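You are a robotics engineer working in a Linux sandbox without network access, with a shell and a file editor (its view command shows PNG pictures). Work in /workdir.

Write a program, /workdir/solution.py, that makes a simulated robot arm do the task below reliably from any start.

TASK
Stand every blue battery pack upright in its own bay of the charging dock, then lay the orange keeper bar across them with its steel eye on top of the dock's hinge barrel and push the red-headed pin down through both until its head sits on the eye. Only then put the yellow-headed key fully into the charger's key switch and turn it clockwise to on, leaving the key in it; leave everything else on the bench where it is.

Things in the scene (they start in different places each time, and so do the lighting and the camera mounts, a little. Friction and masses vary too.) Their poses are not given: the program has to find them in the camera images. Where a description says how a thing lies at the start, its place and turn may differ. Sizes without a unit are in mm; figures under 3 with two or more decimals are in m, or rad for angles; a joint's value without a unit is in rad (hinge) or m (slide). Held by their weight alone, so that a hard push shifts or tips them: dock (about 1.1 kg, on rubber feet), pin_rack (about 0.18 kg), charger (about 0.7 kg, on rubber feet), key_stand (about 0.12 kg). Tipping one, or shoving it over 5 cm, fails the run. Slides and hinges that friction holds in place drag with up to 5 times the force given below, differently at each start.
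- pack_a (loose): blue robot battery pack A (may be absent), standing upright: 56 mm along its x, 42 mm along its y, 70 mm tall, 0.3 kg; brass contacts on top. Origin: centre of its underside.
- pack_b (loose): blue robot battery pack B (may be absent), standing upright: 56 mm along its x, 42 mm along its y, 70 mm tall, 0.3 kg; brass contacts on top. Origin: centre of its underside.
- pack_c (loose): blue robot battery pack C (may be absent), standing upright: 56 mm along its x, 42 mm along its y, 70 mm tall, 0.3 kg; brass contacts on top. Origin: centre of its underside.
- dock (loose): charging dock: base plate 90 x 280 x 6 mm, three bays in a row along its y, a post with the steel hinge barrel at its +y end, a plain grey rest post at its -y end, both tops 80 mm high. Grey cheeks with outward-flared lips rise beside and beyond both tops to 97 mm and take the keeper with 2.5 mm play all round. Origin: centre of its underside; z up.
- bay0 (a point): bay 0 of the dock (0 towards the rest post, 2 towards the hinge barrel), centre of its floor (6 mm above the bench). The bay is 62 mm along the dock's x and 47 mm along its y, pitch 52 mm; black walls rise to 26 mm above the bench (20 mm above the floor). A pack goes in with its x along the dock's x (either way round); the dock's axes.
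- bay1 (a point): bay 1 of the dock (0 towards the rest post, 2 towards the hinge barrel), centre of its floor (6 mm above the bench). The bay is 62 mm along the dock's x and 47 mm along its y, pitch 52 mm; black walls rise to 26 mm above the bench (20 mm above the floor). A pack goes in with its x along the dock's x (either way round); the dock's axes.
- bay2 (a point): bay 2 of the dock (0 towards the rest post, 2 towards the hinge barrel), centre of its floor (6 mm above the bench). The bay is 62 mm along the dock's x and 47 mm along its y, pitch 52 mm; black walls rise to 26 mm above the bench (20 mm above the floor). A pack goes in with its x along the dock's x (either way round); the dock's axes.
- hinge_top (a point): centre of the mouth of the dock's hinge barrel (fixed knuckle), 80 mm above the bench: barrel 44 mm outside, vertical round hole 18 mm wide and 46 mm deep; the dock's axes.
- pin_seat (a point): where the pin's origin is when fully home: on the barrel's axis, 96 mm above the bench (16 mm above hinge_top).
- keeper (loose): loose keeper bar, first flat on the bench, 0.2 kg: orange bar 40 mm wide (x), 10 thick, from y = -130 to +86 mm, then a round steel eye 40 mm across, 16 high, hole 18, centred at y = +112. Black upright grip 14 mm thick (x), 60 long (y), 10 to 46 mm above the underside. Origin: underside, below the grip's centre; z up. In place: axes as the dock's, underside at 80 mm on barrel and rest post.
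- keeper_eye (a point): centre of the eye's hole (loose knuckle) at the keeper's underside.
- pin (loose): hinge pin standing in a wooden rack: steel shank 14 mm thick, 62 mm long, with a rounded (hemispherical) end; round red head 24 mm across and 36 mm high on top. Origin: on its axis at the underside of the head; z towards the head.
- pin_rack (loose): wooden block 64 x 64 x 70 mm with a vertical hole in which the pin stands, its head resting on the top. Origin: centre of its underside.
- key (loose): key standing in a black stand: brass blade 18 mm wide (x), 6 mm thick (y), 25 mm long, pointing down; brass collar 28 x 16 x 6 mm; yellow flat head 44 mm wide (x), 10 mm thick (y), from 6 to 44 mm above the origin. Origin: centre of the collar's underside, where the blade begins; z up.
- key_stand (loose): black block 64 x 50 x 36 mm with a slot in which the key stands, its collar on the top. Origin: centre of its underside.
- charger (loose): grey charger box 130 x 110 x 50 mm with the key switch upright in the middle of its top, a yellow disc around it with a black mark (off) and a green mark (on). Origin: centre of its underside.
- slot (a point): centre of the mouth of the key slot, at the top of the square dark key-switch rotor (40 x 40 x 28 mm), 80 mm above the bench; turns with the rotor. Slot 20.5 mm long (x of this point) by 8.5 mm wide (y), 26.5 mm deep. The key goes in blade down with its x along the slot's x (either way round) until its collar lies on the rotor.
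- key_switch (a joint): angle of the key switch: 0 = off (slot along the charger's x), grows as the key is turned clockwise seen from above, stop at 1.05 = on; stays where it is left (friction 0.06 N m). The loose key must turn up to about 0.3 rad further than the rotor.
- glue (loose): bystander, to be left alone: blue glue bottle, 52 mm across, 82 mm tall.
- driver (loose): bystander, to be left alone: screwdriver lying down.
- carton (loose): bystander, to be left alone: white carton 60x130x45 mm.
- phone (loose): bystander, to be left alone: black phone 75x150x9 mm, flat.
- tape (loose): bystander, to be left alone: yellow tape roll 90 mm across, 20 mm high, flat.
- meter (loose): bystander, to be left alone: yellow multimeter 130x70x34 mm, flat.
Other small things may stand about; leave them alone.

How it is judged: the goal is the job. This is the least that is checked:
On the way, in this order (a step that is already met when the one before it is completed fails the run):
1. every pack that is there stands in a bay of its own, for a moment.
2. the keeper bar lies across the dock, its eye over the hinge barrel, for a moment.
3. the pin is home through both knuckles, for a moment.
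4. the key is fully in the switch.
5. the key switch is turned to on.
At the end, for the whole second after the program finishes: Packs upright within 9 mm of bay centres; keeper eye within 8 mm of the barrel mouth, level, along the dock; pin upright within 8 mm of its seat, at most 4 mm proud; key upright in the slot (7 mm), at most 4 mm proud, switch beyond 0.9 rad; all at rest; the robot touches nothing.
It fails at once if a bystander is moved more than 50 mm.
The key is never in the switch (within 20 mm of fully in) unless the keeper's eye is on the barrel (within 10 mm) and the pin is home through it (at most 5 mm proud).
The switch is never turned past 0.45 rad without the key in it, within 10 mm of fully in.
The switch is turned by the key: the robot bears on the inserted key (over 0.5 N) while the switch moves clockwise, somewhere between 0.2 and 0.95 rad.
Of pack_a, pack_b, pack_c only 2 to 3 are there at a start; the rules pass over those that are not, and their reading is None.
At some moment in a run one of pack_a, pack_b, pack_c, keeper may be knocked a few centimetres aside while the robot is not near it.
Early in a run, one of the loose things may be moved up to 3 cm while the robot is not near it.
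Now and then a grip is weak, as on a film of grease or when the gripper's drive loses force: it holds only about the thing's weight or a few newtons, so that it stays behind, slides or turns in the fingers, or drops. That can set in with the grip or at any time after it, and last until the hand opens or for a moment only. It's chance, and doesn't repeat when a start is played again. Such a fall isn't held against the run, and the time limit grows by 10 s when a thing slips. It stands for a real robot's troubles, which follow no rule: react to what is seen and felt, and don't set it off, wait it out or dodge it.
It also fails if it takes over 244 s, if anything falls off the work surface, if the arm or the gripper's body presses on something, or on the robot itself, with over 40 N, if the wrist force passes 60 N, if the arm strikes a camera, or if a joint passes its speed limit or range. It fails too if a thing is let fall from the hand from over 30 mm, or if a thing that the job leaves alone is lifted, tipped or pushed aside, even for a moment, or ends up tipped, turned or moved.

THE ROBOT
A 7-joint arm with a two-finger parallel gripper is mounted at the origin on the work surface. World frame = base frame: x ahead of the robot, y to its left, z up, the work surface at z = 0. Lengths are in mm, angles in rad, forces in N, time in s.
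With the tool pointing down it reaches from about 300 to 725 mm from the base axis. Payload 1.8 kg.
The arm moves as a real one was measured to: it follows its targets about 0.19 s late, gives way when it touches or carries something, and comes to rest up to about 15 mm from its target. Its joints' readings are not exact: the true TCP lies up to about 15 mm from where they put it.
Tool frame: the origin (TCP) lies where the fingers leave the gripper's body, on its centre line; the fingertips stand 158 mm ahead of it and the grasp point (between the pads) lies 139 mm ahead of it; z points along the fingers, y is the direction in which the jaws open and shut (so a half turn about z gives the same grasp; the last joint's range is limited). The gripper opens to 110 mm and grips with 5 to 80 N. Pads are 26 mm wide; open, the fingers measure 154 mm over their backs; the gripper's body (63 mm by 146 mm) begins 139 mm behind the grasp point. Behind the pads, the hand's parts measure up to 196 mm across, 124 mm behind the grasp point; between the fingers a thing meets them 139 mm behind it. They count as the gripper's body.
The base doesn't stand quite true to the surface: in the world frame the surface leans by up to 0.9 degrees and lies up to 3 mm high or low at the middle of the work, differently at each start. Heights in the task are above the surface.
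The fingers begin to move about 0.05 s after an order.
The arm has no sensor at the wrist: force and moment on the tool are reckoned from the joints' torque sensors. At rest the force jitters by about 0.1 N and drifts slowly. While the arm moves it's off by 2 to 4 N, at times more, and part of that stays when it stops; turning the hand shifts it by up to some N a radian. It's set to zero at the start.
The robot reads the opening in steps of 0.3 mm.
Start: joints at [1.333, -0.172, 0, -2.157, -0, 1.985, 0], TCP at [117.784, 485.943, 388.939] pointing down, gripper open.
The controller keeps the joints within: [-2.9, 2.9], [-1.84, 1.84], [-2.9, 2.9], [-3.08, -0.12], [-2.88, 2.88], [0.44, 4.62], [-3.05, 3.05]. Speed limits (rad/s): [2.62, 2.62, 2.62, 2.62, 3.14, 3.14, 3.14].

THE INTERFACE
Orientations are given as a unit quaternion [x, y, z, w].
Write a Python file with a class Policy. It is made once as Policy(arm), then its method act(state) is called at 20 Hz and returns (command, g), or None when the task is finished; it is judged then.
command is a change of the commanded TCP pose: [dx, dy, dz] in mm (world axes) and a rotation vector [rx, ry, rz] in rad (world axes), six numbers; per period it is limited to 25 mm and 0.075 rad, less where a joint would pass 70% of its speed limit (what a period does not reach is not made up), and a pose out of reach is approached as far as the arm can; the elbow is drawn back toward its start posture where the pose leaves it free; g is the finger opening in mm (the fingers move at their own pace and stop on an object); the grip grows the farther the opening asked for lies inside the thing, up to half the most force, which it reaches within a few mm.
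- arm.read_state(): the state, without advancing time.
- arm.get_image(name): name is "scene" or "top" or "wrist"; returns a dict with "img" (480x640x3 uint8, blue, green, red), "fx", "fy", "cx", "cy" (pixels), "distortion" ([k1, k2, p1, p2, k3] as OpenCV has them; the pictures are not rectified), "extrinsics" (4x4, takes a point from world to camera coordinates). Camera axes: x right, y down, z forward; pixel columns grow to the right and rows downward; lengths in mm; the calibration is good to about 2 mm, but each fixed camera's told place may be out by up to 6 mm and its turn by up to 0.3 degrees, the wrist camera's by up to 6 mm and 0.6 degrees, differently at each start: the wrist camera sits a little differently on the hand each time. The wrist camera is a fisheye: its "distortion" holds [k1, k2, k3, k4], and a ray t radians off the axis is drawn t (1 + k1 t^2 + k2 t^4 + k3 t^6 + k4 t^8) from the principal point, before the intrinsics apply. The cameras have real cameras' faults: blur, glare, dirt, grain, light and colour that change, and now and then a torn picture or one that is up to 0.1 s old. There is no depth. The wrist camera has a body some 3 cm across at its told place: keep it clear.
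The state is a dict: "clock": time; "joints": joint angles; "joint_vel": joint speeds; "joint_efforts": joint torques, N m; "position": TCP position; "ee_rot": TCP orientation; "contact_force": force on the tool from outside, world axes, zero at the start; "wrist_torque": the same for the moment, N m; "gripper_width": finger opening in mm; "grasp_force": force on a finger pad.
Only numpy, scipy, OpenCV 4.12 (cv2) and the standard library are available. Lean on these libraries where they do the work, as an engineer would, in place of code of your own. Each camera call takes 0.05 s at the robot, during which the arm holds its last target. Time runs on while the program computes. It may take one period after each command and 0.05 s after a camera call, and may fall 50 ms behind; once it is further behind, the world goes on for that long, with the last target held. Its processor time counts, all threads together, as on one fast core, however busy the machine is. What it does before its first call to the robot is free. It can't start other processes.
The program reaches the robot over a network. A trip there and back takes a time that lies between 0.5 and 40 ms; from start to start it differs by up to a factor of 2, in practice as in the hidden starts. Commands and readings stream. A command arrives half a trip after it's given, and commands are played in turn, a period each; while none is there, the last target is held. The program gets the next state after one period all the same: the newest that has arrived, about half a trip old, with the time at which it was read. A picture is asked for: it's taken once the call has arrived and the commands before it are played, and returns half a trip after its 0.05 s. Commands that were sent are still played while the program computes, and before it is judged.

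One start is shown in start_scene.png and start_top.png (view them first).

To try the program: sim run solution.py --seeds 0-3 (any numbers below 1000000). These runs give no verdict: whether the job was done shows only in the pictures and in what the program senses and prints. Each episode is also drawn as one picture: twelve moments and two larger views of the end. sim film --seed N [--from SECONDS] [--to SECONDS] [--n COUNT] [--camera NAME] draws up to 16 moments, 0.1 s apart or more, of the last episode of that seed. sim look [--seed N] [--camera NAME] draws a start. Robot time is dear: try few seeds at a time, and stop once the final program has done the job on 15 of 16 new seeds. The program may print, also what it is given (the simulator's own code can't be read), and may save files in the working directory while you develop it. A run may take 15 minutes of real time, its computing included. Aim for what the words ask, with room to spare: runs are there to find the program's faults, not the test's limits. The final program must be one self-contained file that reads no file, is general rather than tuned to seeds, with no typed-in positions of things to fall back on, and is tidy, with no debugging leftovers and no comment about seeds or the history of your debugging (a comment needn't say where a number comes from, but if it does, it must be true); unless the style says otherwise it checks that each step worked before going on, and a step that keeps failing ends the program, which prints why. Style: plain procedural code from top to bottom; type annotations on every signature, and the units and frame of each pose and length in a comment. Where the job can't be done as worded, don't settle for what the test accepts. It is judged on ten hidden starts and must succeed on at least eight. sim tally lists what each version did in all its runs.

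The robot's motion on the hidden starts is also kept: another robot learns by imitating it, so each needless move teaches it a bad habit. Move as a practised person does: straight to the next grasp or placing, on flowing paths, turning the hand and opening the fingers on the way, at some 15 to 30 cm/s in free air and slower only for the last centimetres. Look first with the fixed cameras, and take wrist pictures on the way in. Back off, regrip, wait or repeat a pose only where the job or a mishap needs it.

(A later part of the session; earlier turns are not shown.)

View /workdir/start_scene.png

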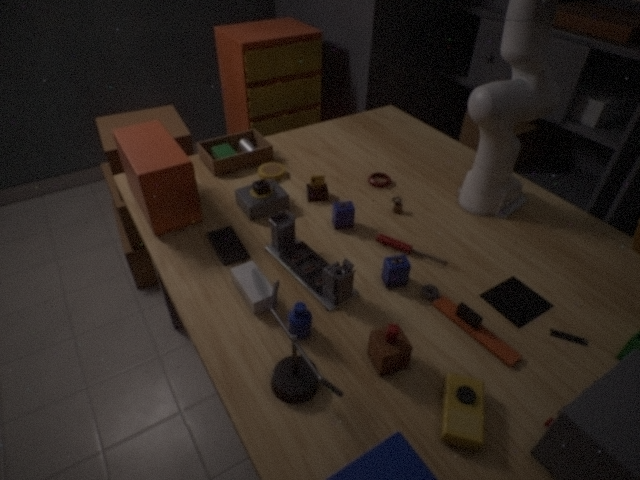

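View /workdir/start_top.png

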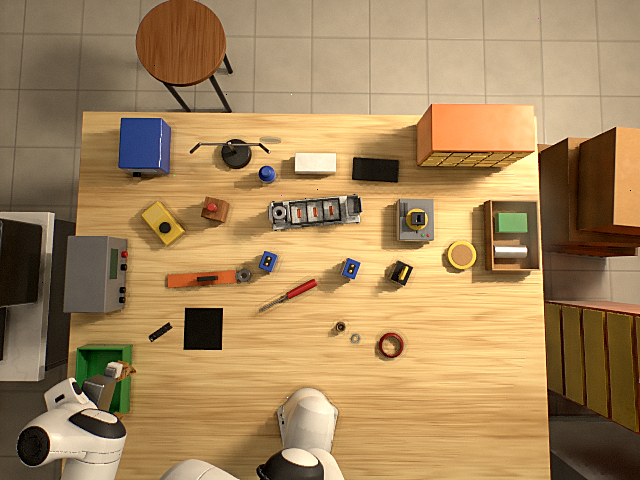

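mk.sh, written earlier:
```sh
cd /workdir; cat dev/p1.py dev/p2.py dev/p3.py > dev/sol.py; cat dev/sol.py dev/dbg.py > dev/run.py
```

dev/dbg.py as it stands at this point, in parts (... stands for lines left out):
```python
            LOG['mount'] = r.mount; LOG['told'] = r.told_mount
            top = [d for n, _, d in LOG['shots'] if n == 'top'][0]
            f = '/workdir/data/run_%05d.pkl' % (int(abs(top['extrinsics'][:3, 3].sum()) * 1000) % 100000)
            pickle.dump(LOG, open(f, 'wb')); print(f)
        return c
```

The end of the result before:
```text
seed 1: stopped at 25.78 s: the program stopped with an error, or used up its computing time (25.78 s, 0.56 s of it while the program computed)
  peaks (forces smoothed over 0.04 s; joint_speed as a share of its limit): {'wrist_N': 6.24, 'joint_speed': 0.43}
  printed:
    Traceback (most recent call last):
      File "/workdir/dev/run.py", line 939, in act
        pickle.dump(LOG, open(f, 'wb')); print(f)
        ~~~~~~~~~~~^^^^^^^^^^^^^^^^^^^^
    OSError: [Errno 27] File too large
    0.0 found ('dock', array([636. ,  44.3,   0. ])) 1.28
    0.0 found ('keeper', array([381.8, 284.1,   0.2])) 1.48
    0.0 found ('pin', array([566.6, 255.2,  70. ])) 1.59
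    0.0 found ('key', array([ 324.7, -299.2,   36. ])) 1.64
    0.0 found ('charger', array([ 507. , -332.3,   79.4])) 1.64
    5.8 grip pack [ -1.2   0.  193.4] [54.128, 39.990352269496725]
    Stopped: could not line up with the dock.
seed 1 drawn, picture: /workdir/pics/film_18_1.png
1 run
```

```bash
cd /workdir; ls -la data/run*; rm data/run*; python3 - <<'E'
s=open('dev/dbg.py').read()
s=s.replace("            pickle.dump(LOG,","""            LOG['shots'] = [(n, k, dict(d, img=cv2.imencode('.jpg', d['img'], [cv2.IMWRITE_JPEG_QUALITY, 93, cv2.IMWRITE_JPEG_SAMPLING_FACTOR, cv2.IMWRITE_JPEG_SAMPLING_FACTOR_444])[1])) for n, k, d in LOG['shots'][:260]]
            pickle.dump(LOG,""")
open('dev/dbg.py','w').write(s)
E
cat > dev/lg.py <<'E'
import sys,pickle,glob,os; sys.path.insert(0,'dev')
from sol import *
np.set_printoptions(precision=1,suppress=True,linewidth=220)
def load(k):
    L=pickle.load(open('data/run_%s.pkl'%k,'rb'))
    for n,i,d in L['shots']: d['img']=cv2.imdecode(d['img'],1)
    return L
def eul(p): return np.degrees(Rotation.from_matrix(p[:3,:3]).as_euler('xyz'))
if __name__=='__main__':
    L=load(sys.argv[1]); t0,t1=map(float,sys.argv[2:4]); kinds=sys.argv[4].split(',')
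    S={s['state']['clock']:s for s in L['steps']}; T=sorted(S)
    for t,n,k,a in L['ev']:
        if t0<=t<=t1 and k in kinds:
            s=S[T[min(T.index(t)+1,len(T)-1)]]; st=s['state']
            if k=='move': print('%.2f miss %5.1f h %6.1f real %6.1f'%(t,*a[:3]),a[3]*[1,1,1,57,57,57],a[4],'F',st['contact_force'],'v',s['vel'][:3].round(),'w %.1f g %.0f cpu %.0f'%(st['gripper_width'],st['grasp_force'],s['cpu']*1e3))
            elif k in('track','held'):
                (nm,p0),cam,hand,start,p,cov,sh=a
                print('%.2f #%d %s %s'%(t,n,k,nm),'prior',p0[:3,3],'fit',p[:3,3],eul(p),'sd',np.sqrt(np.diag(cov))[:3],'share %.2f'%sh,'hand',hand[:3,3].round(),'cpu %.0f'%(s['cpu']*1e3))
            else: print('%.2f'%t,k,a)
E
sh dev/mk.sh; sim run dev/run.py --seeds 1; python3 dev/lg.py $(ls data/run* | grep -o '[0-9]\{5\}') 0 12 move,track,held
```

```text
-rw-r--r-- 1 agent agent 67108864 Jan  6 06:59 data/run_25879.pkl
seed 1: ran (27.02 s, 0.53 s of it while the program computed)
  peaks (forces smoothed over 0.04 s; joint_speed as a share of its limit): {'wrist_N': 6.43, 'joint_speed': 0.43}
  printed:
    0.0 found ('dock', array([636. ,  44.3,   0. ])) 1.28
    0.0 found ('keeper', array([381.8, 284.1,   0.2])) 1.48
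    0.0 found ('pin', array([566.6, 255.2,  70. ])) 1.59
    0.0 found ('key', array([ 324.7, -299.2,   36. ])) 1.64
    0.0 found ('charger', array([ 507. , -332.3,   79.4])) 1.64
    5.8 grip pack [ -1.1   0.1 193.4] [54.128, 39.98952708850993]
    Stopped: could not line up with the dock.
    /workdir/data/run_25879.pkl
seed 1 drawn, picture: /workdir/pics/film_19_1.png
1 run
0.00 miss 574.4 h  194.8 real  194.8 [ 386.3 -409.3 -194.8    0.     0.    26.4] 0 F [-0.   0.1 -0.1] v [ 55. -58. -90.] w 110.4 g 0 cpu 4
0.00 miss 572.2 h  192.6 real  194.8 [ 385.  -407.8 -192.6    0.     0.    25.9] 0 F [-0.   0.1 -0.1] v [ 55. -58. -90.] w 110.4 g 0 cpu 4
0.71 miss 569.9 h  188.1 real  194.8 [ 383.6 -406.4 -190.3    0.     0.    25.3] 0 F [-0.2  0.1 -0. ] v [  82.  -87. -135.] w 105.8 g 0 cpu 4
0.76 miss 567.6 h  181.3 real  194.6 [ 382.2 -404.9 -188.1    0.     0.    24.7] 0 F [-0.2  0.5  0.8] v [ 110. -116. -180.] w 93.6 g 0 cpu 3
0.81 miss 558.5 h  172.3 real  193.4 [ 376.8 -398.8 -178.8    0.    -0.    22.4] 0 F [-1.1  0.8  1.9] v [ 137. -145. -200.] w 88.7 g 0 cpu 3
0.86 miss 547.3 h  162.3 real  190.6 [ 370.3 -391.4 -168.7    0.1   -0.    19.5] 0 F [-1.4  2.3  2.8] v [ 165. -175. -200.] w 87.0 g 0 cpu 1
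0.91 miss 534.4 h  152.3 real  185.8 [ 362.3 -383.4 -158.6    0.1   -0.1   15.8] 0 F [-2.4  3.   2.3] v [ 185. -196. -200.] w 86.2 g 0 cpu 3
0.96 miss 519.9 h  142.3 real  178.9 [ 352.7 -374.6 -148.     0.1   -0.1   12.4] 0 F [-2.5  2.2  2.8] v [ 185. -196. -200.] w 86.2 g 0 cpu 4
1.01 miss 505.7 h  132.3 real  170.3 [ 342.6 -366.2 -137.7    0.1   -0.1    9.7] 0 F [-1.4  1.6  2.2] v [ 185. -196. -200.] w 86.0 g 0 cpu 4
1.06 miss 490.6 h  122.3 real  160.4 [ 331.5 -357.3 -126.4    0.2    0.     7.4] 0 F [-0.6  2.6  1. ] v [ 185. -196. -195.] w 86.0 g 0 cpu 2
1.11 miss 475.7 h  112.6 real  149.7 [ 320.5 -348.1 -115.2    0.3    0.     5.8] 0 F [0.  2.8 1. ] v [ 185. -196. -150.] w 86.0 g 0 cpu 8
1.16 miss 460.8 h  105.1 real  138.7 [ 309.4 -338.6 -106.5    0.5    0.1    4.7] 0 F [0.2 3.1 1.6] v [ 185. -196. -109.] w 86.0 g 0 cpu 5
1.21 miss 445.5 h   99.6 real  127.6 [ 298.3 -328.5  -99.9    0.6    0.     3.9] 0 F [0.9 3.3 0.8] v [ 185. -196.  -82.] w 86.0 g 0 cpu 6
1.26 miss 430.0 h   95.5 real  117.1 [ 287.3 -317.9  -94.4    0.8   -0.     3.4] 0 F [0.7 3.9 1.5] v [ 185. -196.  -61.] w 86.0 g 0 cpu 1
1.31 miss 414.6 h   92.5 real  107.4 [ 276.6 -307.   -89.5    0.9   -0.1    2.9] 0 F [0.4 2.5 0.6] v [ 185. -196.  -46.] w 86.0 g 0 cpu 5
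1.36 miss 399.8 h   90.2 real   99.1 [ 266.5 -295.8  -85.3    1.    -0.1    2.6] 0 F [1.2 1.9 0.1] v [ 185. -196.  -34.] w 86.0 g 0 cpu 7
1.41 miss 386.2 h   88.5 real   92.4 [ 256.8 -284.4  -81.8    1.1   -0.2    2.3] 0 F [ 0.3  2.9 -0.9] v [ 185. -196.  -26.] w 86.0 g 0 cpu 7
1.46 miss 372.6 h   87.2 real   87.3 [ 247.6 -273.2  -79.2    1.2   -0.3    2. ] 0 F [ 0.8  2.5 -0.2] v [ 185. -196.  -19.] w 86.0 g 0 cpu 5
1.51 miss 359.0 h   86.2 real   83.8 [ 238.8 -262.4  -77.5    1.3   -0.3    1.7] 0 F [ 1.7  3.4 -0.2] v [ 185. -196.  -15.] w 86.0 g 0 cpu 4
1.56 miss 345.5 h   85.5 real   81.6 [ 230.2 -251.9  -76.5    1.3   -0.3    1.4] 0 F [ 1.5  3.5 -1.1] v [ 185. -196.  -11.] w 86.0 g 0 cpu 4
1.61 miss 331.9 h   84.9 real   80.4 [ 221.6 -241.8  -76.1    1.2   -0.4    1.2] 0 F [ 1.   3.2 -0.7] v [ 185. -196.   -8.] w 86.0 g 0 cpu 7
1.66 miss 318.4 h   84.5 real   79.9 [ 213.1 -231.9  -76.3    1.2   -0.4    1. ] 0 F [ 1.   2.7 -0.5] v [ 185. -196.   -6.] w 86.0 g 0 cpu 4
1.71 miss 304.9 h   84.2 real   79.9 [ 204.5 -222.2  -76.8    1.1   -0.4    0.8] 0 F [ 0.2  2.5 -0.2] v [ 185. -196.   -5.] w 86.0 g 0 cpu 4
1.76 miss 291.4 h   84.0 real   80.1 [ 195.8 -212.4  -77.5    1.    -0.4    0.7] 0 F [-0.5  3.4 -0.8] v [ 185. -196.   -3.] w 86.0 g 0 cpu 5
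1.81 miss 277.8 h   83.8 real   80.3 [ 187.1 -202.6  -78.3    0.9   -0.4    0.6] 0 F [-0.8  3.1 -0.2] v [ 185. -196.   -3.] w 86.0 g 0 cpu 5
1.86 miss 264.3 h   83.7 real   80.6 [ 178.4 -192.8  -79.     0.7   -0.4    0.5] 0 F [0.8 2.2 0.6] v [ 185. -196.   -2.] w 86.0 g 0 cpu 1
1.91 miss 250.8 h   83.6 real   80.9 [ 169.6 -182.9  -79.6    0.6   -0.4    0.5] 0 F [0.8 3.1 0.7] v [ 185. -196.   -1.] w 86.0 g 0 cpu 6
1.96 miss 237.3 h   83.5 real   81.0 [ 160.8 -173.   -80.1    0.6   -0.4    0.4] 0 F [1.1 3.4 1. ] v [ 185. -196.   -1.] w 86.0 g 0 cpu 7
2.01 miss 223.8 h   83.5 real   81.1 [ 152.1 -163.   -80.5    0.5   -0.4    0.4] 0 F [ 0.7  3.  -0.4] v [ 185. -196.   -1.] w 86.0 g 0 cpu 2
2.06 miss 210.3 h   83.4 real   81.2 [ 143.4 -153.   -80.7    0.4   -0.4    0.4] 0 F [ 1.3  2.9 -0.3] v [ 185. -196.   -1.] w 86.0 g 0 cpu 6
2.11 miss 196.8 h   83.4 real   80.9 [ 134.9 -142.9  -80.8    0.3   -0.4    0.4] 0 F [ 0.  3. -1.] v [ 185. -196.   -0.] w 86.0 g 0 cpu 5
2.16 miss 183.7 h   83.4 real   80.6 [ 126.5 -132.9  -80.7    0.3   -0.4    0.4] 0 F [ 1.   2.7 -1.3] v [ 185. -196.   -0.] w 86.0 g 0 cpu 4
2.21 miss 170.9 h   83.4 real   80.6 [ 118.5 -123.   -80.4    0.1   -0.4    0.4] 0 F [ 1.3  3.9 -1.1] v [ 185. -196.   -0.] w 86.0 g 0 cpu 5
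2.26 miss 158.4 h   83.3 real   81.4 [ 110.4 -113.3  -80.5   -0.    -0.4    0.4] 0 F [-0.   3.5 -1.2] v [ 185. -196.   -0.] w 86.0 g 0 cpu 8
2.31 miss 145.9 h   83.3 real   83.0 [ 102.1 -104.   -81.3   -0.3   -0.3    0.4] 0 F [ 0.5  3.3 -1.2] v [ 185. -196.   -0.] w 86.0 g 0 cpu 6
2.36 miss 133.3 h   83.3 real   85.0 [ 93.2 -95.1 -82.9  -0.5  -0.2   0.4] 0 F [ 0.4  4.6 -0.8] v [ 185. -196.   -0.] w 86.0 g 0 cpu 4
2.41 miss 120.3 h   83.3 real   86.7 [ 83.6 -86.3 -84.9  -0.7   0.    0.4] 0 F [ 0.   3.5 -0.5] v [ 185. -196.   -0.] w 86.0 g 0 cpu 5
2.46 miss 106.7 h   83.3 real   87.8 [ 73.6 -77.1 -86.6  -0.9   0.2   0.4] 0 F [-0.5  4.1 -0.6] v [ 185. -196.   -0.] w 86.0 g 0 cpu 4
2.51 miss  92.9 h   83.3 real   88.3 [ 63.7 -67.3 -87.8  -0.9   0.4   0.4] 0 F [ 0.5  3.8 -0.1] v [ 185. -196.   -0.] w 86.0 g 0 cpu 5
2.56 miss  78.7 h   83.3 real   88.4 [ 54.1 -57.  -88.3  -0.8   0.6   0.3] 0 F [ 0.4  3.8 -0.6] v [ 179. -189.   -0.] w 86.0 g 0 cpu 30
2.61 miss  64.8 h   83.3 real   87.7 [ 45.  -46.5 -88.4  -0.6   0.7   0.3] 0 F [ 0.8  2.8 -1. ] v [ 163. -172.   -0.] w 86.0 g 0 cpu 4
2.73 miss  51.0 h   83.3 real   87.3 [ 37.2 -34.8 -87.7  -0.1   0.9   0.2] 0 F [ 1.   2.1 -0.4] v [ 146. -155.   -0.] w 86.0 g 0 cpu 5
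2.77 miss  39.8 h   83.3 real   86.7 [ 30.1 -25.7 -87.3   0.1   0.9   0.2] 0 F [ 0.8  3.2 -0.7] v [ 130. -138.  -19.] w 86.0 g 0 cpu 5
2.83 #3 track pack prior [504.1  76.7  -0. ] fit [520.8  62.4   0.2] [ 0.1  0.  12. ] sd [0.9 1.7 3.1] share 0.66 hand [457. 118. 280.] cpu 52
2.83 miss  52.7 h   82.1 real   86.0 [ 40.8 -32.7 -85.5   0.3   0.9  -0.7] 1 F [ 0.3  3.5 -0.2] v [ 156. -151.    5.] w 86.0 g 0 cpu 52
2.88 miss  42.7 h   82.4 real   85.2 [ 33.8 -25.9 -85.2   0.2   0.8  -0.4] 1 F [ 0.1  2.5 -0.2] v [ 139. -134.   -5.] w 86.0 g 0 cpu 3
2.99 miss  35.9 h   82.1 real   84.9 [ 28.1 -22.3 -84.6  -0.1   0.7  -0. ] 1 F [1.2 2.8 0.5] v [ 114. -110.  -29.] w 86.0 g 0 cpu 4
3.04 miss  27.8 h   80.7 real   84.5 [ 21.9 -16.9 -83.   -0.2   0.7   0.1] 1 F [-0.2  3.5  0. ] v [ 86. -83. -51.] w 86.0 g 0 cpu 5
3.09 #4 track pack prior [520.8  62.4   0.2] fit [520.6  60.5  -3.7] [ 0.2  0.  12. ] sd [0.8 1.2 2.1] share 0.71 hand [487.  89. 278.] cpu 25
3.09 miss  22.5 h   80.5 real   86.6 [ 17.2 -14.2 -82.7  -0.2   0.7   0.2] 2 F [0.3 4.3 0. ] v [ 65. -71. -66.] w 86.0 g 0 cpu 25
3.14 miss  18.3 h   77.3 real   85.7 [ 14.1 -11.4 -79.2  -0.2   0.7   0.3] 2 F [ 1.6  2.8 -0.1] v [ 49. -53. -66.] w 86.0 g 0 cpu 3
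3.26 miss  13.1 h   74.0 real   85.0 [  9.9  -8.4 -77.8  -0.3   0.8   0.4] 2 F [0.8 2.4 0.2] v [ 37. -40. -70.] w 86.0 g 0 cpu 4
3.31 miss   8.3 h   70.4 real   84.0 [  6.4  -5.  -75.2  -0.3   0.8   0.5] 2 F [0.2 3.1 0.5] v [  28.  -30. -100.] w 86.0 g 0 cpu 3
3.36 #5 track pack prior [521.   60.7  -2.2] fit [520.2  60.6  -3.1] [ 0.1 -0.  11.9] sd [0.8 1.  1.7] share 0.73 hand [511.  67. 274.] cpu 44
3.36 miss   5.9 h   66.0 real   83.1 [  3.   -2.1 -71.3  -0.2   0.8   0.5] 3 F [0.3 2.9 1.3] v [ 18. -23. -88.] w 86.0 g 0 cpu 44
3.41 miss   4.4 h   61.6 real   77.1 [  1.5  -0.5 -67.6  -0.2   0.7   0.6] 3 F [2.2 3.5 1.2] v [ 13. -17. -76.] w 86.0 g 0 cpu 4
3.52 miss   3.3 h   57.8 real   73.4 [ -0.4   1.3 -65.   -0.1   0.6   0.5] 3 F [2.5 3.4 1. ] v [ 10. -13. -66.] w 86.0 g 0 cpu 2
3.58 miss   2.9 h   54.5 real   69.4 [ -0.9   2.5 -60.9  -0.    0.5   0.5] 3 F [2.8 2.9 0.7] v [  8. -10. -57.] w 86.0 g 0 cpu 9
3.62 #6 track pack prior [520.5  60.6  -2.7] fit [519.8  60.2  -3.8] [ 0.  -0.  12.2] sd [0.8 0.9 1.5] share 0.75 hand [518.  60. 255.] cpu 20
3.62 miss   3.9 h   51.7 real   65.0 [ -1.3   3.4 -56.6   0.1   0.3   0.5] 4 F [1.9 2.7 0.8] v [  3.  -7. -50.] w 86.0 g 0 cpu 20
3.67 miss   3.7 h   49.3 real   53.2 [ -0.3   3.5 -52.5   0.2   0.1   0.5] 4 F [ 1.9  3.8 -0.7] v [  2.  -5. -44.] w 86.0 g 0 cpu 6
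3.79 miss   4.2 h   47.0 real   48.2 [  2.8   2.9 -45.2   0.4  -0.6   0.3] 4 F [ 1.5  3.8 -1. ] v [  2.  -4. -43.] w 86.0 g 0 cpu 2
3.84 miss   5.1 h   44.9 real   43.9 [  4.    3.1 -40.3   0.6  -0.9   0.3] 4 F [1.6 3.4 0.3] v [  1.  -3. -33.] w 86.0 g 0 cpu 3
3.89 #7 track pack prior [520.   60.6  -2.8] fit [519.6  60.2  -3.5] [-0.1 -0.1 12.2] sd [0.8 0.9 1.3] share 0.72 hand [518.  60. 230.] cpu 33
3.89 miss   5.7 h   43.4 real   40.4 [  4.6   3.1 -36.1   0.7  -1.1   0.3] 5 F [2.1 3.4 0.6] v [ -1.  -3. -16.] w 86.0 g 0 cpu 33
3.94 miss   6.5 h   42.6 real   34.6 [  5.5   3.2 -33.5   0.8  -1.3   0.2] 5 F [ 1.1  3.4 -0. ] v [ -0.  -2. -39.] w 86.0 g 0 cpu 7
4.06 miss   6.8 h   40.7 real   33.5 [  6.    3.1 -29.7   0.8  -1.3   0.2] 5 F [ 1.4  3.7 -0.4] v [ -0.  -1. -37.] w 86.0 g 0 cpu 2
4.11 miss   6.7 h   38.8 real   33.2 [  5.7   3.3 -27.9   0.8  -1.2   0.2] 5 F [ 0.6  3.5 -0.2] v [ -0.  -1. -36.] w 86.0 g 0 cpu 4
4.16 miss   6.4 h   37.0 real   33.3 [  5.3   3.5 -26.9   0.7  -1.2   0.2] 5 F [ 0.8  3.1 -0.5] v [ -0.  -1. -35.] w 86.0 g 0 cpu 1
4.21 miss   5.6 h   35.3 real   33.4 [  4.3   3.5 -26.5   0.6  -1.    0.2] 5 F [ 0.5  3.  -0.4] v [ -0.  -1. -35.] w 86.0 g 0 cpu 4
4.26 miss   4.9 h   33.5 real   33.4 [  3.4   3.4 -26.2   0.6  -0.9   0.2] 5 F [ 0.3  3.1 -0.6] v [ -0.  -0. -35.] w 86.0 g 0 cpu 4
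4.31 miss   4.2 h   31.8 real   33.4 [  2.5   3.2 -25.8   0.5  -0.8   0.2] 5 F [-0.2  3.3 -0.8] v [ -0.  -0. -35.] w 86.0 g 0 cpu 3
4.36 miss   3.4 h   30.0 real   33.1 [  1.9   2.8 -25.6   0.4  -0.6   0.2] 5 F [-0.3  2.9 -0.6] v [ -0.  -0. -35.] w 86.0 g 0 cpu 2
4.41 miss   2.7 h   28.3 real   32.7 [  1.4   2.3 -25.1   0.3  -0.5   0.1] 5 F [-0.2  2.3 -0.5] v [ -0.  -0. -35.] w 86.0 g 0 cpu 4
4.46 miss   2.0 h   26.5 real   31.9 [  1.2   1.6 -24.6   0.2  -0.5   0.1] 5 F [ 0.2  1.9 -0.7] v [ -0.  -0. -35.] w 86.0 g 0 cpu 4
4.51 miss   1.5 h   24.8 real   30.9 [  1.1   0.9 -23.9   0.2  -0.4   0.1] 5 F [ 0.4  2.3 -0.6] v [ -0.  -0. -35.] w 86.0 g 0 cpu 7
4.56 miss   1.3 h   23.0 real   29.6 [  1.3   0.3 -22.9   0.1  -0.3   0. ] 5 F [0.3 2.1 0. ] v [ -0.  -0. -35.] w 86.0 g 0 cpu 4
4.61 miss   1.5 h   21.3 real   28.1 [  1.4  -0.3 -21.6   0.1  -0.3  -0. ] 5 F [0.4 2.  0.1] v [ -0.  -0. -35.] w 86.0 g 0 cpu 2
4.66 miss   1.8 h   19.5 real   26.3 [  1.6  -0.7 -20.    0.   -0.3  -0. ] 5 F [0.7 2.3 0. ] v [ -0.  -0. -35.] w 86.0 g 0 cpu 3
4.71 miss   2.1 h   17.8 real   24.3 [  1.8  -0.9 -18.2   0.   -0.3  -0. ] 5 F [0.7 2.6 0.6] v [ -0.  -0. -35.] w 86.0 g 0 cpu 1
4.76 miss   2.2 h   16.0 real   22.3 [  1.9  -1.  -16.3   0.   -0.2  -0.1] 5 F [1.  2.9 0.9] v [ -0.  -0. -35.] w 86.0 g 0 cpu 2
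4.81 miss   2.2 h   14.3 real   20.2 [  2.   -1.  -14.2   0.   -0.2  -0.1] 5 F [1.3 2.6 1.2] v [ -0.  -0. -35.] w 86.0 g 0 cpu 2
4.86 miss   2.1 h   12.5 real   18.2 [  1.9  -0.8 -12.2   0.   -0.2  -0.1] 5 F [0.9 2.3 1.3] v [ -0.  -0. -35.] w 86.0 g 0 cpu 8
4.91 miss   2.0 h   10.8 real   16.2 [  1.8  -0.6 -10.1   0.   -0.2  -0.1] 5 F [1. 2. 1.] v [ -0.  -0. -35.] w 86.0 g 0 cpu 3
4.96 miss   1.7 h    9.0 real   14.3 [ 1.7 -0.4 -8.2  0.  -0.2 -0. ] 5 F [1.  2.  1.1] v [ -0.  -0. -35.] w 86.0 g 0 cpu 2
5.01 miss   1.5 h    7.3 real   12.5 [ 1.5 -0.2 -6.3  0.  -0.2 -0. ] 5 F [1.1 2.2 1.5] v [ -0.  -0. -35.] w 86.0 g 0 cpu 2
5.06 miss   1.3 h    5.5 real   10.8 [ 1.3 -0.1 -4.5  0.  -0.2 -0. ] 5 F [1.3 2.2 1.8] v [ -0.  -0. -28.] w 86.0 g 0 cpu 8
5.11 miss   1.1 h    4.1 real    9.1 [ 1.1 -0.  -3.1  0.  -0.2 -0. ] 5 F [1.4 2.4 2.1] v [ -0.  -0. -21.] w 86.0 g 0 cpu 4
5.16 miss   0.9 h    3.1 real    7.5 [ 0.9 -0.1 -2.2  0.  -0.2 -0. ] 5 F [1.6 2.6 2.2] v [ -0.  -0. -16.] w 86.0 g 0 cpu 6
5.21 miss   0.8 h    2.3 real    5.9 [ 0.7 -0.1 -1.5  0.  -0.2 -0.1] 5 F [1.4 3.  2.1] v [ -0.  -0. -12.] w 86.0 g 0 cpu 4
5.26 miss   0.7 h    1.7 real    4.5 [ 0.6 -0.2 -0.9  0.  -0.1 -0.1] 5 F [1.4 3.  2.1] v [-0. -0. -9.] w 86.0 g 0 cpu 5
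5.31 miss   0.7 h    1.3 real    3.1 [ 0.6 -0.3 -0.4  0.  -0.1 -0.1] 5 F [1.5 2.8 2.1] v [-0. -0. -7.] w 86.0 g 0 cpu 5
5.36 miss   0.7 h    1.0 real    2.0 [ 0.6 -0.4  0.1  0.  -0.1 -0.1] 5 F [1.4 2.5 2.3] v [-0. -0. -5.] w 86.0 g 0 cpu 3
5.76 miss 142.7 h   -7.5 real   -8.9 [122.2 -67.7   8.9  -0.2  -0.1  -5.7] 0 F [-0.5  1.6  6.8] v [ 0.  0. 45.] w 54.1 g 40 cpu 11
5.81 miss 142.7 h   -5.3 real   -8.9 [122.2 -67.8   6.6  -0.2  -0.1  -5.7] 0 F [-0.2  1.6  6.7] v [ 0.  0. 90.] w 54.1 g 40 cpu 6
5.86 miss 142.7 h   -0.8 real   -8.9 [122.2 -67.8   2.2  -0.3  -0.1  -5.6] 0 F [-0.2  1.7  6.4] v [  0.   0. 135.] w 54.1 g 40 cpu 4
5.91 miss 142.7 h    6.0 real   -8.8 [122.2 -67.8  -4.3  -0.3  -0.1  -5.6] 0 F [0.5 1.9 3. ] v [  0.   0. 180.] w 54.1 g 40 cpu 3
5.96 miss 142.7 h   15.0 real   -8.6 [122.2 -67.8 -12.2  -0.3  -0.1  -5.6] 0 F [ 0.7  2.  -1. ] v [  0.   0. 220.] w 54.1 g 40 cpu 6
6.01 miss 142.6 h   26.0 real   -8.0 [122.1 -67.9 -21.1  -0.4  -0.1  -5.6] 0 F [ 0.7  2.  -2.9] v [  0.   0. 220.] w 54.1 g 40 cpu 6
6.06 #8 held pack prior [ -1.1   0.  193.4] fit [ -1.8  -0.9 195.3] [179.2   0.4  89.8] sd [0.9 0.6 1.2] share 0.64 hand [521.  61. 195.] cpu 31
6.06 miss 142.4 h   37.0 real   -5.9 [121.7 -68.1 -28.8  -0.4  -0.1  -5.6] 0 F [-0.   2.3 -5.4] v [  0.   0. 220.] w 54.1 g 40 cpu 31
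6.11 miss 142.1 h   48.0 real   10.3 [121.1 -68.4 -36.4  -0.4  -0.   -5.7] 0 F [-0.6  2.6 -6. ] v [  0.   0. 220.] w 54.1 g 40 cpu 4
6.22 miss 142.0 h   59.0 real   20.9 [116.2 -69.7 -44.5  -0.4   0.2  -6.1] 0 F [ 0.3  2.4 -5. ] v [  0.   0. 220.] w 54.1 g 40 cpu 4
6.28 miss 142.0 h   70.0 real   31.9 [112.2 -70.8 -57.8  -0.5   0.6  -6.2] 0 F [ 0.6  3.1 -5.1] v [ 35. -19. 220.] w 54.1 g 40 cpu 2
6.33 miss 139.9 h   81.0 real   43.1 [107.  -70.9 -72.   -0.6   1.   -6. ] 0 F [ 0.7  2.  -5.6] v [ 70. -38. 187.] w 54.1 g 40 cpu 6
6.38 miss 135.6 h   90.3 real   54.5 [101.7 -69.6 -84.3  -0.7   1.1  -5.5] 0 F [ 1.4  3.2 -4.9] v [105. -58. 142.] w 54.1 g 40 cpu 5
6.42 #9 held pack prior [ -1.1   0.  193.4] fit [ -2.2  -0.8 195.1] [178.7   0.4  89.9] sd [0.5 0.5 1.2] share 0.69 hand [531.  64. 269.] cpu 43
< truncated lines 122-134 >
...g 40 cpu 38
7.11 miss  30.3 h  107.9 real  109.4 [  29.8   -5.  -111.3    0.2    0.4    0.2] 0 F [ 0.7  1.  -3.2] v [ 66. -36. -39.] w 54.1 g 40 cpu 4
7.22 miss  24.3 h  105.9 real  108.1 [  24.    -2.4 -106.2    0.3    0.2    0.4] 0 F [ 1.1  1.1 -3.1] v [ 49. -27. -51.] w 54.1 g 40 cpu 3
7.28 miss  19.2 h  103.4 real  106.8 [  19.     0.1 -102.9    0.3    0.1    0.5] 0 F [ 0.1  1.4 -2.7] v [ 37. -20. -56.] w 54.1 g 40 cpu 4
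7.33 #12 held pack prior [ -1.1   0.  193.4] fit [ -2.4  -0.9 195.9] [178.8   0.4  89.8] sd [0.8 0.6 1.2] share 0.67 hand [621.  -3. 304.] cpu 30
7.33 miss  15.2 h  100.6 real  105.3 [ 14.7   2.2 -99.4   0.4   0.1   0.5] 0 F [ 0.2  0.9 -2.1] v [ 28. -15. -56.] w 54.1 g 40 cpu 30
7.38 miss  12.9 h   97.8 real  101.6 [ 12.2   3.2 -96.1   0.4   0.    0.5] 0 F [-0.4  1.9 -2.5] v [ 21. -11. -50.] w 54.1 g 40 cpu 3
7.49 miss   8.1 h   95.3 real   99.8 [  6.9   3.8 -93.8   0.5   0.1   0.5] 0 F [-0.5  1.8 -2.7] v [ 16.  -9. -51.] w 54.1 g 40 cpu 3
7.54 miss   6.2 h   92.7 real   98.1 [  4.2   4.1 -91.4   0.5   0.1   0.5] 0 F [-0.3  1.6 -2.5] v [ 12.  -6. -38.] w 54.1 g 40 cpu 3
7.59 #13 track dock prior [636.   44.3   0. ] fit [652.7  24.6   3.7] [-1.3 -0.3  5.9] sd [0.2 0.2 0.5] share 0.43 hand [638.  -7. 295.] cpu 93
7.59 #13 held pack prior [ -1.1   0.  193.4] fit [ -1.3  -0.7 194.9] [179.4   0.4  89.8] sd [0.7 0.6 1.2] share 0.71 hand [638.  -7. 295.] cpu 93
7.59 miss  27.6 h   85.8 real   91.6 [ 18.4 -15.5 -84.4   0.5   0.1  -0.1] 1 F [ 0.4  1.3 -2.4] v [ 37. -38.   7.] w 54.1 g 40 cpu 93
7.64 miss  24.9 h   86.1 real   88.0 [ 15.6 -14.3 -85.    0.4   0.1  -0. ] 1 F [ 1.2  1.3 -1.5] v [ 61. -69.  39.] w 54.1 g 40 cpu 5
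7.76 miss  20.2 h   88.1 real   86.4 [ 11.2 -13.4 -87.5   0.3   0.1  -0.1] 1 F [ 1.3  1.5 -1.8] v [ 65. -76.  16.] w 54.1 g 40 cpu 4
7.81 miss  15.2 h   88.9 real   85.2 [  8.2 -10.9 -87.5   0.3   0.   -0.1] 1 F [ 1.   1.6 -2.1] v [ 49. -57.  -2.] w 54.1 g 40 cpu 1
7.86 #14 track dock prior [652.7  24.6   3.7] fit [652.6  24.5   3.4] [-1.3 -0.3  5.9] sd [0.2 0.2 0.5] share 0.49 hand [644.  -6. 289.] cpu 41
7.86 #14 held pack prior [ -1.1   0.  193.4] fit [ -1.3  -0.8 195.6] [179.6   0.4  89.7] sd [0.7 0.6 1.2] share 0.70 hand [644.  -6. 289.] cpu 41
7.86 miss  11.4 h   88.9 real   84.6 [  6.3  -9.3 -86.4   0.3  -0.   -0.1] 2 F [ 0.5  2.2 -2.4] v [ 36. -43. -13.] w 54.1 g 40 cpu 41
7.91 miss   9.9 h   88.3 real   84.9 [  5.3  -8.4 -85.1   0.3  -0.   -0.1] 2 F [ 1.7  2.4 -2.6] v [ 27. -32. -14.] w 54.1 g 40 cpu 4
8.03 miss   8.9 h   87.6 real   85.2 [  5.5  -7.  -84.4   0.3  -0.1  -0. ] 2 F [ 1.5  2.9 -2.1] v [ 20. -24. -18.] w 54.1 g 40 cpu 2
8.07 miss   7.0 h   86.7 real   85.5 [  5.2  -4.6 -83.7   0.3  -0.1   0.1] 2 F [ 1.7  2.5 -2.1] v [ 15. -18. -63.] w 54.1 g 40 cpu 3
8.12 #15 track dock prior [652.6  24.5   3.6] fit [652.7  24.2   2.7] [-1.3 -0.3  5.9] sd [0.1 0.2 0.4] share 0.54 hand [650. -21. 290.] cpu 56
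8.12 #15 held pack prior [ -1.1   0.  193.4] fit [ -1.9  -0.8 195.6] [179.1   0.4  89.9] sd [0.7 0.5 1.2] share 0.71 hand [650. -21. 290.] cpu 56
8.12 miss   5.3 h   83.9 real   86.1 [  4.8  -2.1 -81.3   0.3  -0.2   0.2] 3 F [ 1.8  2.7 -1.8] v [  11.  -14. -108.] w 54.1 g 40 cpu 56
8.18 miss   5.0 h   78.5 real   85.3 [  4.8  -0.3 -76.2   0.3  -0.3   0.2] 3 F [ 1.   1.9 -1.8] v [   9.  -10. -139.] w 54.1 g 40 cpu 5
8.30 miss   4.6 h   71.6 real   84.5 [  3.7   2.5 -72.2   0.2  -0.2   0.3] 3 F [ 0.8  1.6 -1.7] v [   6.   -8. -122.] w 54.1 g 40 cpu 7
8.35 miss   4.5 h   65.5 real   83.1 [  2.8   3.3 -67.9   0.2  -0.2   0.3] 3 F [ 1.3  1.8 -0.8] v [  5.  -6. -95.] w 54.1 g 40 cpu 4
8.40 #16 track dock prior [652.6  24.5   3.2] fit [652.1  24.4   2.9] [-1.4 -0.   6. ] sd [0.1 0.2 0.4] share 0.52 hand [655. -27. 283.] cpu 70
8.40 #16 held pack prior [ -1.1   0.  193.4] fit [ -2.2  -0.9 195.4] [178.9   0.4  89.9] sd [0.7 0.5 1.2] share 0.70 hand [655. -27. 283.] cpu 70
8.40 miss   4.3 h   60.7 real   80.6 [  2.2   3.6 -64.4   0.2  -0.3   0.3] 4 F [ 0.6  1.6 -0.9] v [  3.  -5. -78.] w 54.1 g 40 cpu 70
8.45 miss   4.1 h   56.8 real   68.6 [  2.6   3.1 -61.1   0.1  -0.4   0.2] 4 F [ 1.2  1.2 -0.7] v [  2.  -4. -67.] w 54.1 g 40 cpu 5
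8.57 miss   2.3 h   53.4 real   61.5 [  2.1   0.8 -55.5   0.1  -0.6   0.1] 4 F [ 0.8  2.1 -2.2] v [  1.  -3. -92.] w 54.1 g 40 cpu 3
8.62 miss   2.5 h   48.8 real   54.6 [  2.5  -0.  -47.4   0.1  -0.8   0.1] 4 F [ 0.8  1.6 -2.2] v [  1.  -2. -79.] w 54.1 g 40 cpu 3
8.67 #17 track dock prior [652.4  24.4   3.2] fit [651.8  25.2   1.6] [-1.5 -0.   6. ] sd [0.1 0.2 0.4] share 0.53 hand [657. -24. 250.] cpu 55
8.67 #17 held pack prior [ -1.1   0.  193.4] fit [ -1.6  -0.8 195.2] [179.3   0.4  89.9] sd [0.8 0.6 1.2] share 0.65 hand [657. -24. 250.] cpu 55
8.67 miss   2.8 h   44.9 real   48.2 [  2.7  -0.1 -39.3   0.1  -1.    0. ] 5 F [ 0.8  1.9 -2.7] v [ -1.   1. -69.] w 54.1 g 40 cpu 55
8.72 miss   3.3 h   41.4 real   36.4 [  3.3  -0.6 -32.8   0.1  -1.2  -0. ] 5 F [ 0.6  2.2 -2.6] v [ -1.   1. -28.] w 54.1 g 40 cpu 9
8.83 miss   3.3 h   40.1 real   33.2 [  3.2  -0.8 -27.5   0.1  -1.2  -0. ] 5 F [ 0.6  2.1 -2.3] v [ -1.   1. -20.] w 54.1 g 40 cpu 7
8.88 miss   3.2 h   39.1 real   31.1 [  3.2  -0.5 -25.8   0.1  -1.2   0. ] 5 F [ 0.4  2.  -2.7] v [ -0.   1. -21.] w 54.1 g 40 cpu 7
8.93 #18 track dock prior [652.   25.    3.2] fit [651.6  25.6   2.4] [-1.4  0.   6. ] sd [0.1 0.2 0.4] share 0.57 hand [658. -26. 234.] cpu 52
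8.93 #18 held pack prior [ -1.1   0.  193.4] fit [ -1.7  -0.9 195.8] [179.4   0.4  89.8] sd [1.  0.6 1.2] share 0.65 hand [658. -26. 234.] cpu 52
8.93 miss   3.0 h   38.4 real   30.7 [  2.9   0.2 -24.9   0.1  -1.1   0.1] 6 F [-0.   2.4 -3.1] v [ -0.   2. -28.] w 54.1 g 40 cpu 52
8.98 miss   2.5 h   37.0 real   31.6 [  2.4   0.5 -24.7   0.   -1.    0.1] 6 F [ 0.3  1.5 -3.3] v [ -0.   1. -43.] w 54.1 g 40 cpu 4
9.10 miss   1.3 h   34.9 real   32.5 [ -0.7   1.  -27.1  -0.   -0.5   0.2] 6 F [ 0.4  1.1 -3. ] v [ -0.   1. -44.] w 54.1 g 40 cpu 4
9.15 miss   2.3 h   32.7 real   33.3 [ -1.9   1.  -26.7  -0.   -0.3   0.2] 6 F [ 0.3  1.2 -3. ] v [ -0.   1. -32.] w 54.1 g 40 cpu 3
9.20 #19 track dock prior [651.9  25.3   2.8] fit [651.5  25.7   2.6] [-1.4 -0.   6. ] sd [0.1 0.1 0.4] share 0.54 hand [661. -26. 237.] cpu 84
9.20 #19 held pack prior [ -1.1   0.  193.4] fit [ -1.7  -0.9 195.6] [179.3   0.4  89.8] sd [0.9 0.6 1.2] share 0.66 hand [661. -26. 237.] cpu 84
9.20 miss   3.3 h   31.1 real   34.0 [ -3.    1.1 -27.   -0.1  -0.2   0.2] 7 F [ 0.5  1.3 -2.7] v [-1.  2. 13.] w 54.1 g 40 cpu 84
9.25 miss   3.6 h   31.8 real   33.0 [ -3.4   0.7 -29.4  -0.1  -0.1   0.2] 7 F [ 0.9  1.1 -2.4] v [-1.  1. 32.] w 54.1 g 40 cpu 5
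9.37 miss   3.1 h   33.4 real   32.0 [ -3.   -0.7 -32.8  -0.2  -0.1   0.1] 7 F [ 1.   1.2 -2.8] v [-1.  1.  3.] w 54.1 g 40 cpu 4
9.42 miss   2.7 h   33.5 real   31.1 [ -2.2  -1.4 -32.5  -0.3  -0.2   0.1] 7 F [ 1.5  0.9 -2.9] v [ -1.   1. -18.] w 54.1 g 40 cpu 2
9.47 #20 track dock prior [651.7  25.4   2.7] fit [651.5  25.7   2.1] [-1.6  0.   6.1] sd [0.1 0.2 0.4] share 0.57 hand [659. -24. 234.] cpu 63
9.47 #20 held pack prior [ -1.1   0.  193.4] fit [ -1.5  -1.  195.6] [179.5   0.3  89.8] sd [1.1 0.6 1.2] share 0.67 hand [659. -24. 234.] cpu 63
9.47 miss   2.4 h   32.8 real   30.7 [ -1.5  -1.9 -30.9  -0.3  -0.2   0.1] 8 F [ 1.4  1.  -2.7] v [ -0.   1. -25.] w 54.1 g 40 cpu 63
9.52 miss   2.5 h   31.5 real   31.2 [ -1.   -2.3 -29.3  -0.4  -0.3   0. ] 8 F [ 1.2  1.2 -2.6] v [ -0.   1. -13.] w 54.1 g 40 cpu 2
9.63 miss   3.2 h   30.9 real   31.6 [ -2.   -2.5 -29.5  -0.4  -0.1   0. ] 8 F [ 1.3  1.4 -2.6] v [-0.  1. 18.] w 54.1 g 40 cpu 5
9.68 miss   3.5 h   31.8 real   32.0 [ -2.7  -2.3 -31.1  -0.4   0.    0. ] 8 F [ 1.   1.7 -2.3] v [-0.  0. 30.] w 54.1 g 40 cpu 5
9.73 #21 track dock prior [651.6  25.5   2.5] fit [651.5  25.7   2.3] [-1.3 -0.1  5.9] sd [0.1 0.1 0.4] share 0.56 hand [660. -25. 235.] cpu 46
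9.73 #21 held pack prior [ -1.1   0.  193.4] fit [ -1.1  -0.9 195.4] [179.8   0.4  89.8] sd [1.2 0.6 1.3] share 0.67 hand [660. -25. 235.] cpu 46
9.73 miss   3.9 h   33.4 real   32.3 [ -3.3  -2.  -33.3  -0.4   0.1   0.1] 9 F [ 0.7  1.6 -2.4] v [-1.  0. 37.] w 54.1 g 40 cpu 46
9.78 miss   4.0 h   35.2 real   32.8 [ -3.6  -1.7 -35.5  -0.4   0.2   0.1] 9 F [ 0.2  1.8 -3.2] v [-0.  0. 36.] w 54.1 g 40 cpu 4
9.90 miss   4.1 h   37.0 real   33.6 [ -3.8  -1.3 -37.1  -0.5   0.2   0.1] 9 F [ 0.2  1.5 -3.5] v [-0.  0. 30.] w 54.1 g 40 cpu 4
9.95 miss   4.3 h   38.5 real   34.6 [ -4.   -1.3 -38.5  -0.5   0.3   0.2] 9 F [ 0.4  1.5 -4.2] v [-0.  0. 31.] w 54.1 g 40 cpu 6
10.00 #22 track dock prior [651.6  25.6   2.5] fit [651.5  25.7   2.2] [-1.3 -0.2  5.9] sd [0.1 0.1 0.4] share 0.54 hand [660. -25. 240.] cpu 65
10.00 #22 held pack prior [ -1.1   0.  193.4] fit [ -1.5  -0.9 195.6] [179.5   0.4  89.8] sd [0.9 0.6 1.2] share 0.66 hand [660. -25. 240.] cpu 65
10.00 miss   4.6 h   40.1 real   36.0 [ -4.3  -1.2 -40.4  -0.5   0.3   0.1] 10 F [ 1.1  1.5 -3.7] v [-0.  0. 36.] w 54.1 g 40 cpu 65
10.05 miss   4.7 h   41.9 real   39.4 [ -4.5  -1.  -42.4  -0.4   0.4   0.1] 10 F [ 2.   1.3 -3.2] v [-0.  0. 32.] w 54.1 g 40 cpu 5
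10.17 miss   2.4 h   43.5 real   40.8 [ -2.2  -0.6 -44.2  -0.2   0.2  -0.2] 10 F [ 2.6  1.1 -4.1] v [ -0.   0. -13.] w 54.1 g 40 cpu 1
10.22 miss   1.3 h   42.8 real   42.1 [ -1.   -0.5 -43.8  -0.2   0.1  -0.3] 10 F [ 2.2  1.  -4.3] v [ -0.   0. -58.] w 54.1 g 40 cpu 5
10.27 #23 track dock prior [651.5  25.6   2.5] fit [651.5  25.4   2.5] [-1.5  0.1  6. ] sd [0.1 0.2 0.4] share 0.52 hand [656. -25. 247.] cpu 43
10.27 #23 held pack prior [ -1.1   0.  193.4] fit [ -1.8  -1.  195.9] [179.3   0.4  89.8] sd [0.8 0.6 1.2] share 0.66 hand [656. -25. 247.] cpu 43
10.27 miss   0.7 h   39.8 real   43.5 [ -0.1  -0.6 -41.2  -0.1   0.   -0.3] 11 F [ 2.   1.2 -4.2] v [  0.  -0. -55.] w 54.1 g 40 cpu 43
10.32 miss   0.9 h   37.1 real   45.3 [  0.3  -0.6 -38.9  -0.1  -0.   -0.4] 11 F [ 2.1  1.2 -2.8] v [  0.  -0. -48.] w 54.1 g 40 cpu 7
10.43 miss   0.9 h   34.7 real   44.6 [  0.   -0.7 -39.2  -0.2   0.1  -0.4] 11 F [ 2.5  1.5 -2.3] v [  0.  -0. -44.] w 54.1 g 40 cpu 6
10.48 miss   1.2 h   32.5 real   43.3 [  0.8  -0.6 -37.5  -0.2   0.   -0.4] 11 F [ 2.8  1.9 -2.3] v [  0.  -0. -42.] w 54.1 g 40 cpu 5
10.53 #24 track dock prior [651.6  25.5   2.5] fit [651.6  25.5   2. ] [-1.4 -0.1  6. ] sd [0.1 0.2 0.4] share 0.52 hand [653. -25. 244.] cpu 60
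10.53 #24 held pack prior [ -1.1   0.  193.4] fit [ -1.8  -0.9 195.5] [179.2   0.4  89.8] sd [0.8 0.6 1.2] share 0.65 hand [653. -25. 244.] cpu 60
10.53 miss   2.6 h   30.5 real   41.4 [  2.3  -0.6 -35.3  -0.2  -0.1  -0.4] 12 F [ 2.6  1.9 -1.9] v [ 0. -0. -5.] w 54.1 g 40 cpu 60
10.58 miss   4.3 h   30.2 real   33.9 [  4.1  -0.5 -34.5  -0.2  -0.3  -0.3] 12 F [ 2.1  1.5 -2.4] v [ 0. -0. 40.] w 54.1 g 40 cpu 2
10.70 miss   6.5 h   32.2 real   30.2 [  6.3  -0.2 -33.   -0.3  -0.5  -0.3] 12 F [ 2.2  1.1 -2.7] v [ 0. -0. 85.] w 54.1 g 40 cpu 4
10.75 miss   7.0 h   36.4 real   27.2 [  6.8  -0.1 -34.4  -0.2  -0.5  -0.3] 12 F [ 2.1  1.  -2.8] v [  0.  -0. 130.] w 54.1 g 40 cpu 1
10.80 #25 track dock prior [651.6  25.5   2.4] fit [651.6  25.9   2.1] [-1.5 -0.   6. ] sd [0.1 0.2 0.4] share 0.52 hand [652. -25. 228.] cpu 66
10.80 #25 held pack prior [ -1.1   0.  193.4] fit [ -1.5  -0.9 195.5] [179.5   0.4  89.8] sd [1.  0.6 1.3] share 0.64 hand [652. -25. 228.] cpu 66
10.80 miss   7.1 h   42.9 real   25.4 [  7.    0.2 -38.1  -0.2  -0.6  -0.3] 13 F [ 2.7  1.6 -3.5] v [  0.   1. 132.] w 54.1 g 40 cpu 66
10.85 miss   6.8 h   49.5 real   29.3 [  6.7   0.2 -42.4  -0.2  -0.6  -0.3] 13 F [ 1.   2.  -5.5] v [ 0.  1. 87.] w 54.1 g 40 cpu 6
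10.97 miss   2.2 h   53.9 real   34.4 [  2.1   0.2 -44.6  -0.   -0.1  -0.2] 13 F [ 2.2  2.2 -5.2] v [ 0.  0. 42.] w 54.1 g 40 cpu 3
11.02 miss   2.8 h   56.0 real   40.6 [ -2.7   0.1 -48.1   0.    0.5  -0.2] 13 F [ 2.3  2.2 -5.9] v [ 0.  0. -3.] w 54.1 g 40 cpu 1
11.07 #26 track dock prior [651.6  25.7   2.3] fit [651.9  25.7   2.9] [-1.1 -0.3  5.7] sd [0.1 0.1 0.4] share 0.52 hand [663. -24. 254.] cpu 59
11.07 #26 held pack prior [ -1.1   0.  193.4] fit [ -1.6  -1.  196.2] [179.5   0.4  89.8] sd [0.8 0.6 1.2] share 0.65 hand [663. -24. 254.] cpu 59
11.07 miss   6.9 h   55.9 real   48.0 [ -6.7  -0.1 -51.2   0.1   1.   -0.3] 14 F [ 2.   2.2 -6.3] v [ 0. -0. 42.] w 54.1 g 40 cpu 59
11.12 miss   9.9 h   58.0 real   65.7 [ -9.7  -0.3 -57.4   0.1   1.3  -0.3] 14 F [ 1.7  0.6 -3.4] v [ 0. -0. 87.] w 54.1 g 40 cpu 5
11.23 miss  12.5 h   62.4 real   70.9 [-12.4  -0.9 -73.4   0.    1.6  -0.2] 14 F [ 1.9  0.2 -3.5] v [  0.  -0. 124.] w 54.1 g 40 cpu 6
11.28 miss  11.8 h   68.6 real   74.3 [-11.7  -0.9 -83.2  -0.    1.6  -0.2] 14 F [ 2.1  0.9 -3.2] v [ 0. -0. 91.] w 54.1 g 40 cpu 6
11.33 #27 track dock prior [651.7  25.6   2.3] fit [652.   24.7   2.7] [-1.3 -0.2  6. ] sd [0.1 0.2 0.4] share 0.53 hand [661. -25. 279.] cpu 72
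11.33 #27 held pack prior [ -1.1   0.  193.4] fit [ -1.8  -0.8 195.7] [179.3   0.4  89.8] sd [0.7 0.5 1.2] share 0.71 hand [661. -25. 279.] cpu 72
11.33 miss  10.3 h   72.9 real   75.7 [-10.1  -1.5 -89.3  -0.    1.5  -0.1] 15 F [ 3.   1.4 -3.2] v [ 1. -3. 64.] w 54.1 g 40 cpu 72
11.38 miss   8.0 h   76.1 real   76.2 [ -7.9  -1.1 -91.5  -0.1   1.2  -0.1] 15 F [ 3.1  0.8 -3.9] v [ 1. -2. 19.] w 54.1 g 40 cpu 6
11.50 miss   3.7 h   77.1 real   76.5 [ -3.7  -0.1 -85.8  -0.    0.6  -0.1] 15 F [ 3.3  1.1 -3.9] v [  0.  -2. -26.] w 54.1 g 40 cpu 8
11.55 miss   3.1 h   75.8 real   77.1 [ -3.    0.2 -81.9  -0.    0.5  -0.1] 15 F [ 3.2  1.2 -4.4] v [  0.  -1. -71.] w 54.1 g 40 cpu 7
11.60 #28 track dock prior [651.8  25.    2.5] fit [652.3  24.6   3. ] [-1.3 -0.1  6. ] sd [0.1 0.2 0.4] share 0.55 hand [658. -26. 281.] cpu 46
11.60 #28 held pack prior [ -1.1   0.  193.4] fit [ -1.3  -0.8 195.5] [179.6   0.4  89.9] sd [0.8 0.6 1.2] share 0.69 hand [658. -26. 281.] cpu 46
11.60 miss   2.4 h   72.2 real   77.8 [ -2.4   0.3 -76.9   0.    0.5  -0. ] 16 F [ 2.9  0.8 -4.5] v [   2.   -2. -116.] w 54.1 g 40 cpu 46
11.65 miss   2.5 h   66.4 real   78.7 [ -2.4   0.3 -69.9   0.    0.5  -0. ] 16 F [ 2.7  0.8 -4.6] v [   2.   -1. -126.] w 54.1 g 40 cpu 3
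11.77 miss   2.6 h   60.1 real   78.0 [ -2.6   0.  -65.6   0.    0.6  -0. ] 16 F [ 2.4  0.4 -3.9] v [   1.   -1. -109.] w 54.1 g 40 cpu 6
11.82 miss   2.0 h   54.6 real   76.6 [ -2.   -0.2 -61.9  -0.    0.5  -0. ] 16 F [ 3.  -0.  -2.1] v [  1.  -1. -95.] w 54.1 g 40 cpu 6
11.87 #29 track dock prior [652.1  24.8   2.6] fit [651.8  24.5   2.5] [-1.4 -0.   6.1] sd [0.1 0.2 0.4] share 0.50 hand [655. -25. 275.] cpu 77
11.87 #29 held pack prior [ -1.1   0.  193.4] fit [ -1.8  -0.9 195.4] [179.2   0.4  89.8] sd [0.7 0.6 1.2] share 0.68 hand [655. -25. 275.] cpu 77
11.87 miss   0.9 h   49.8 real   73.1 [ -0.7  -0.5 -58.2  -0.    0.3   0. ] 17 F [ 2.9  0.6 -1.1] v [  1.  -1. -82.] w 54.1 g 40 cpu 77
11.92 miss   1.9 h   45.7 real   56.2 [  1.8  -0.6 -53.9  -0.1  -0.    0. ] 17 F [ 2.2  0.1 -2.1] v [  0.  -1. -71.] w 54.1 g 40 cpu 5
```

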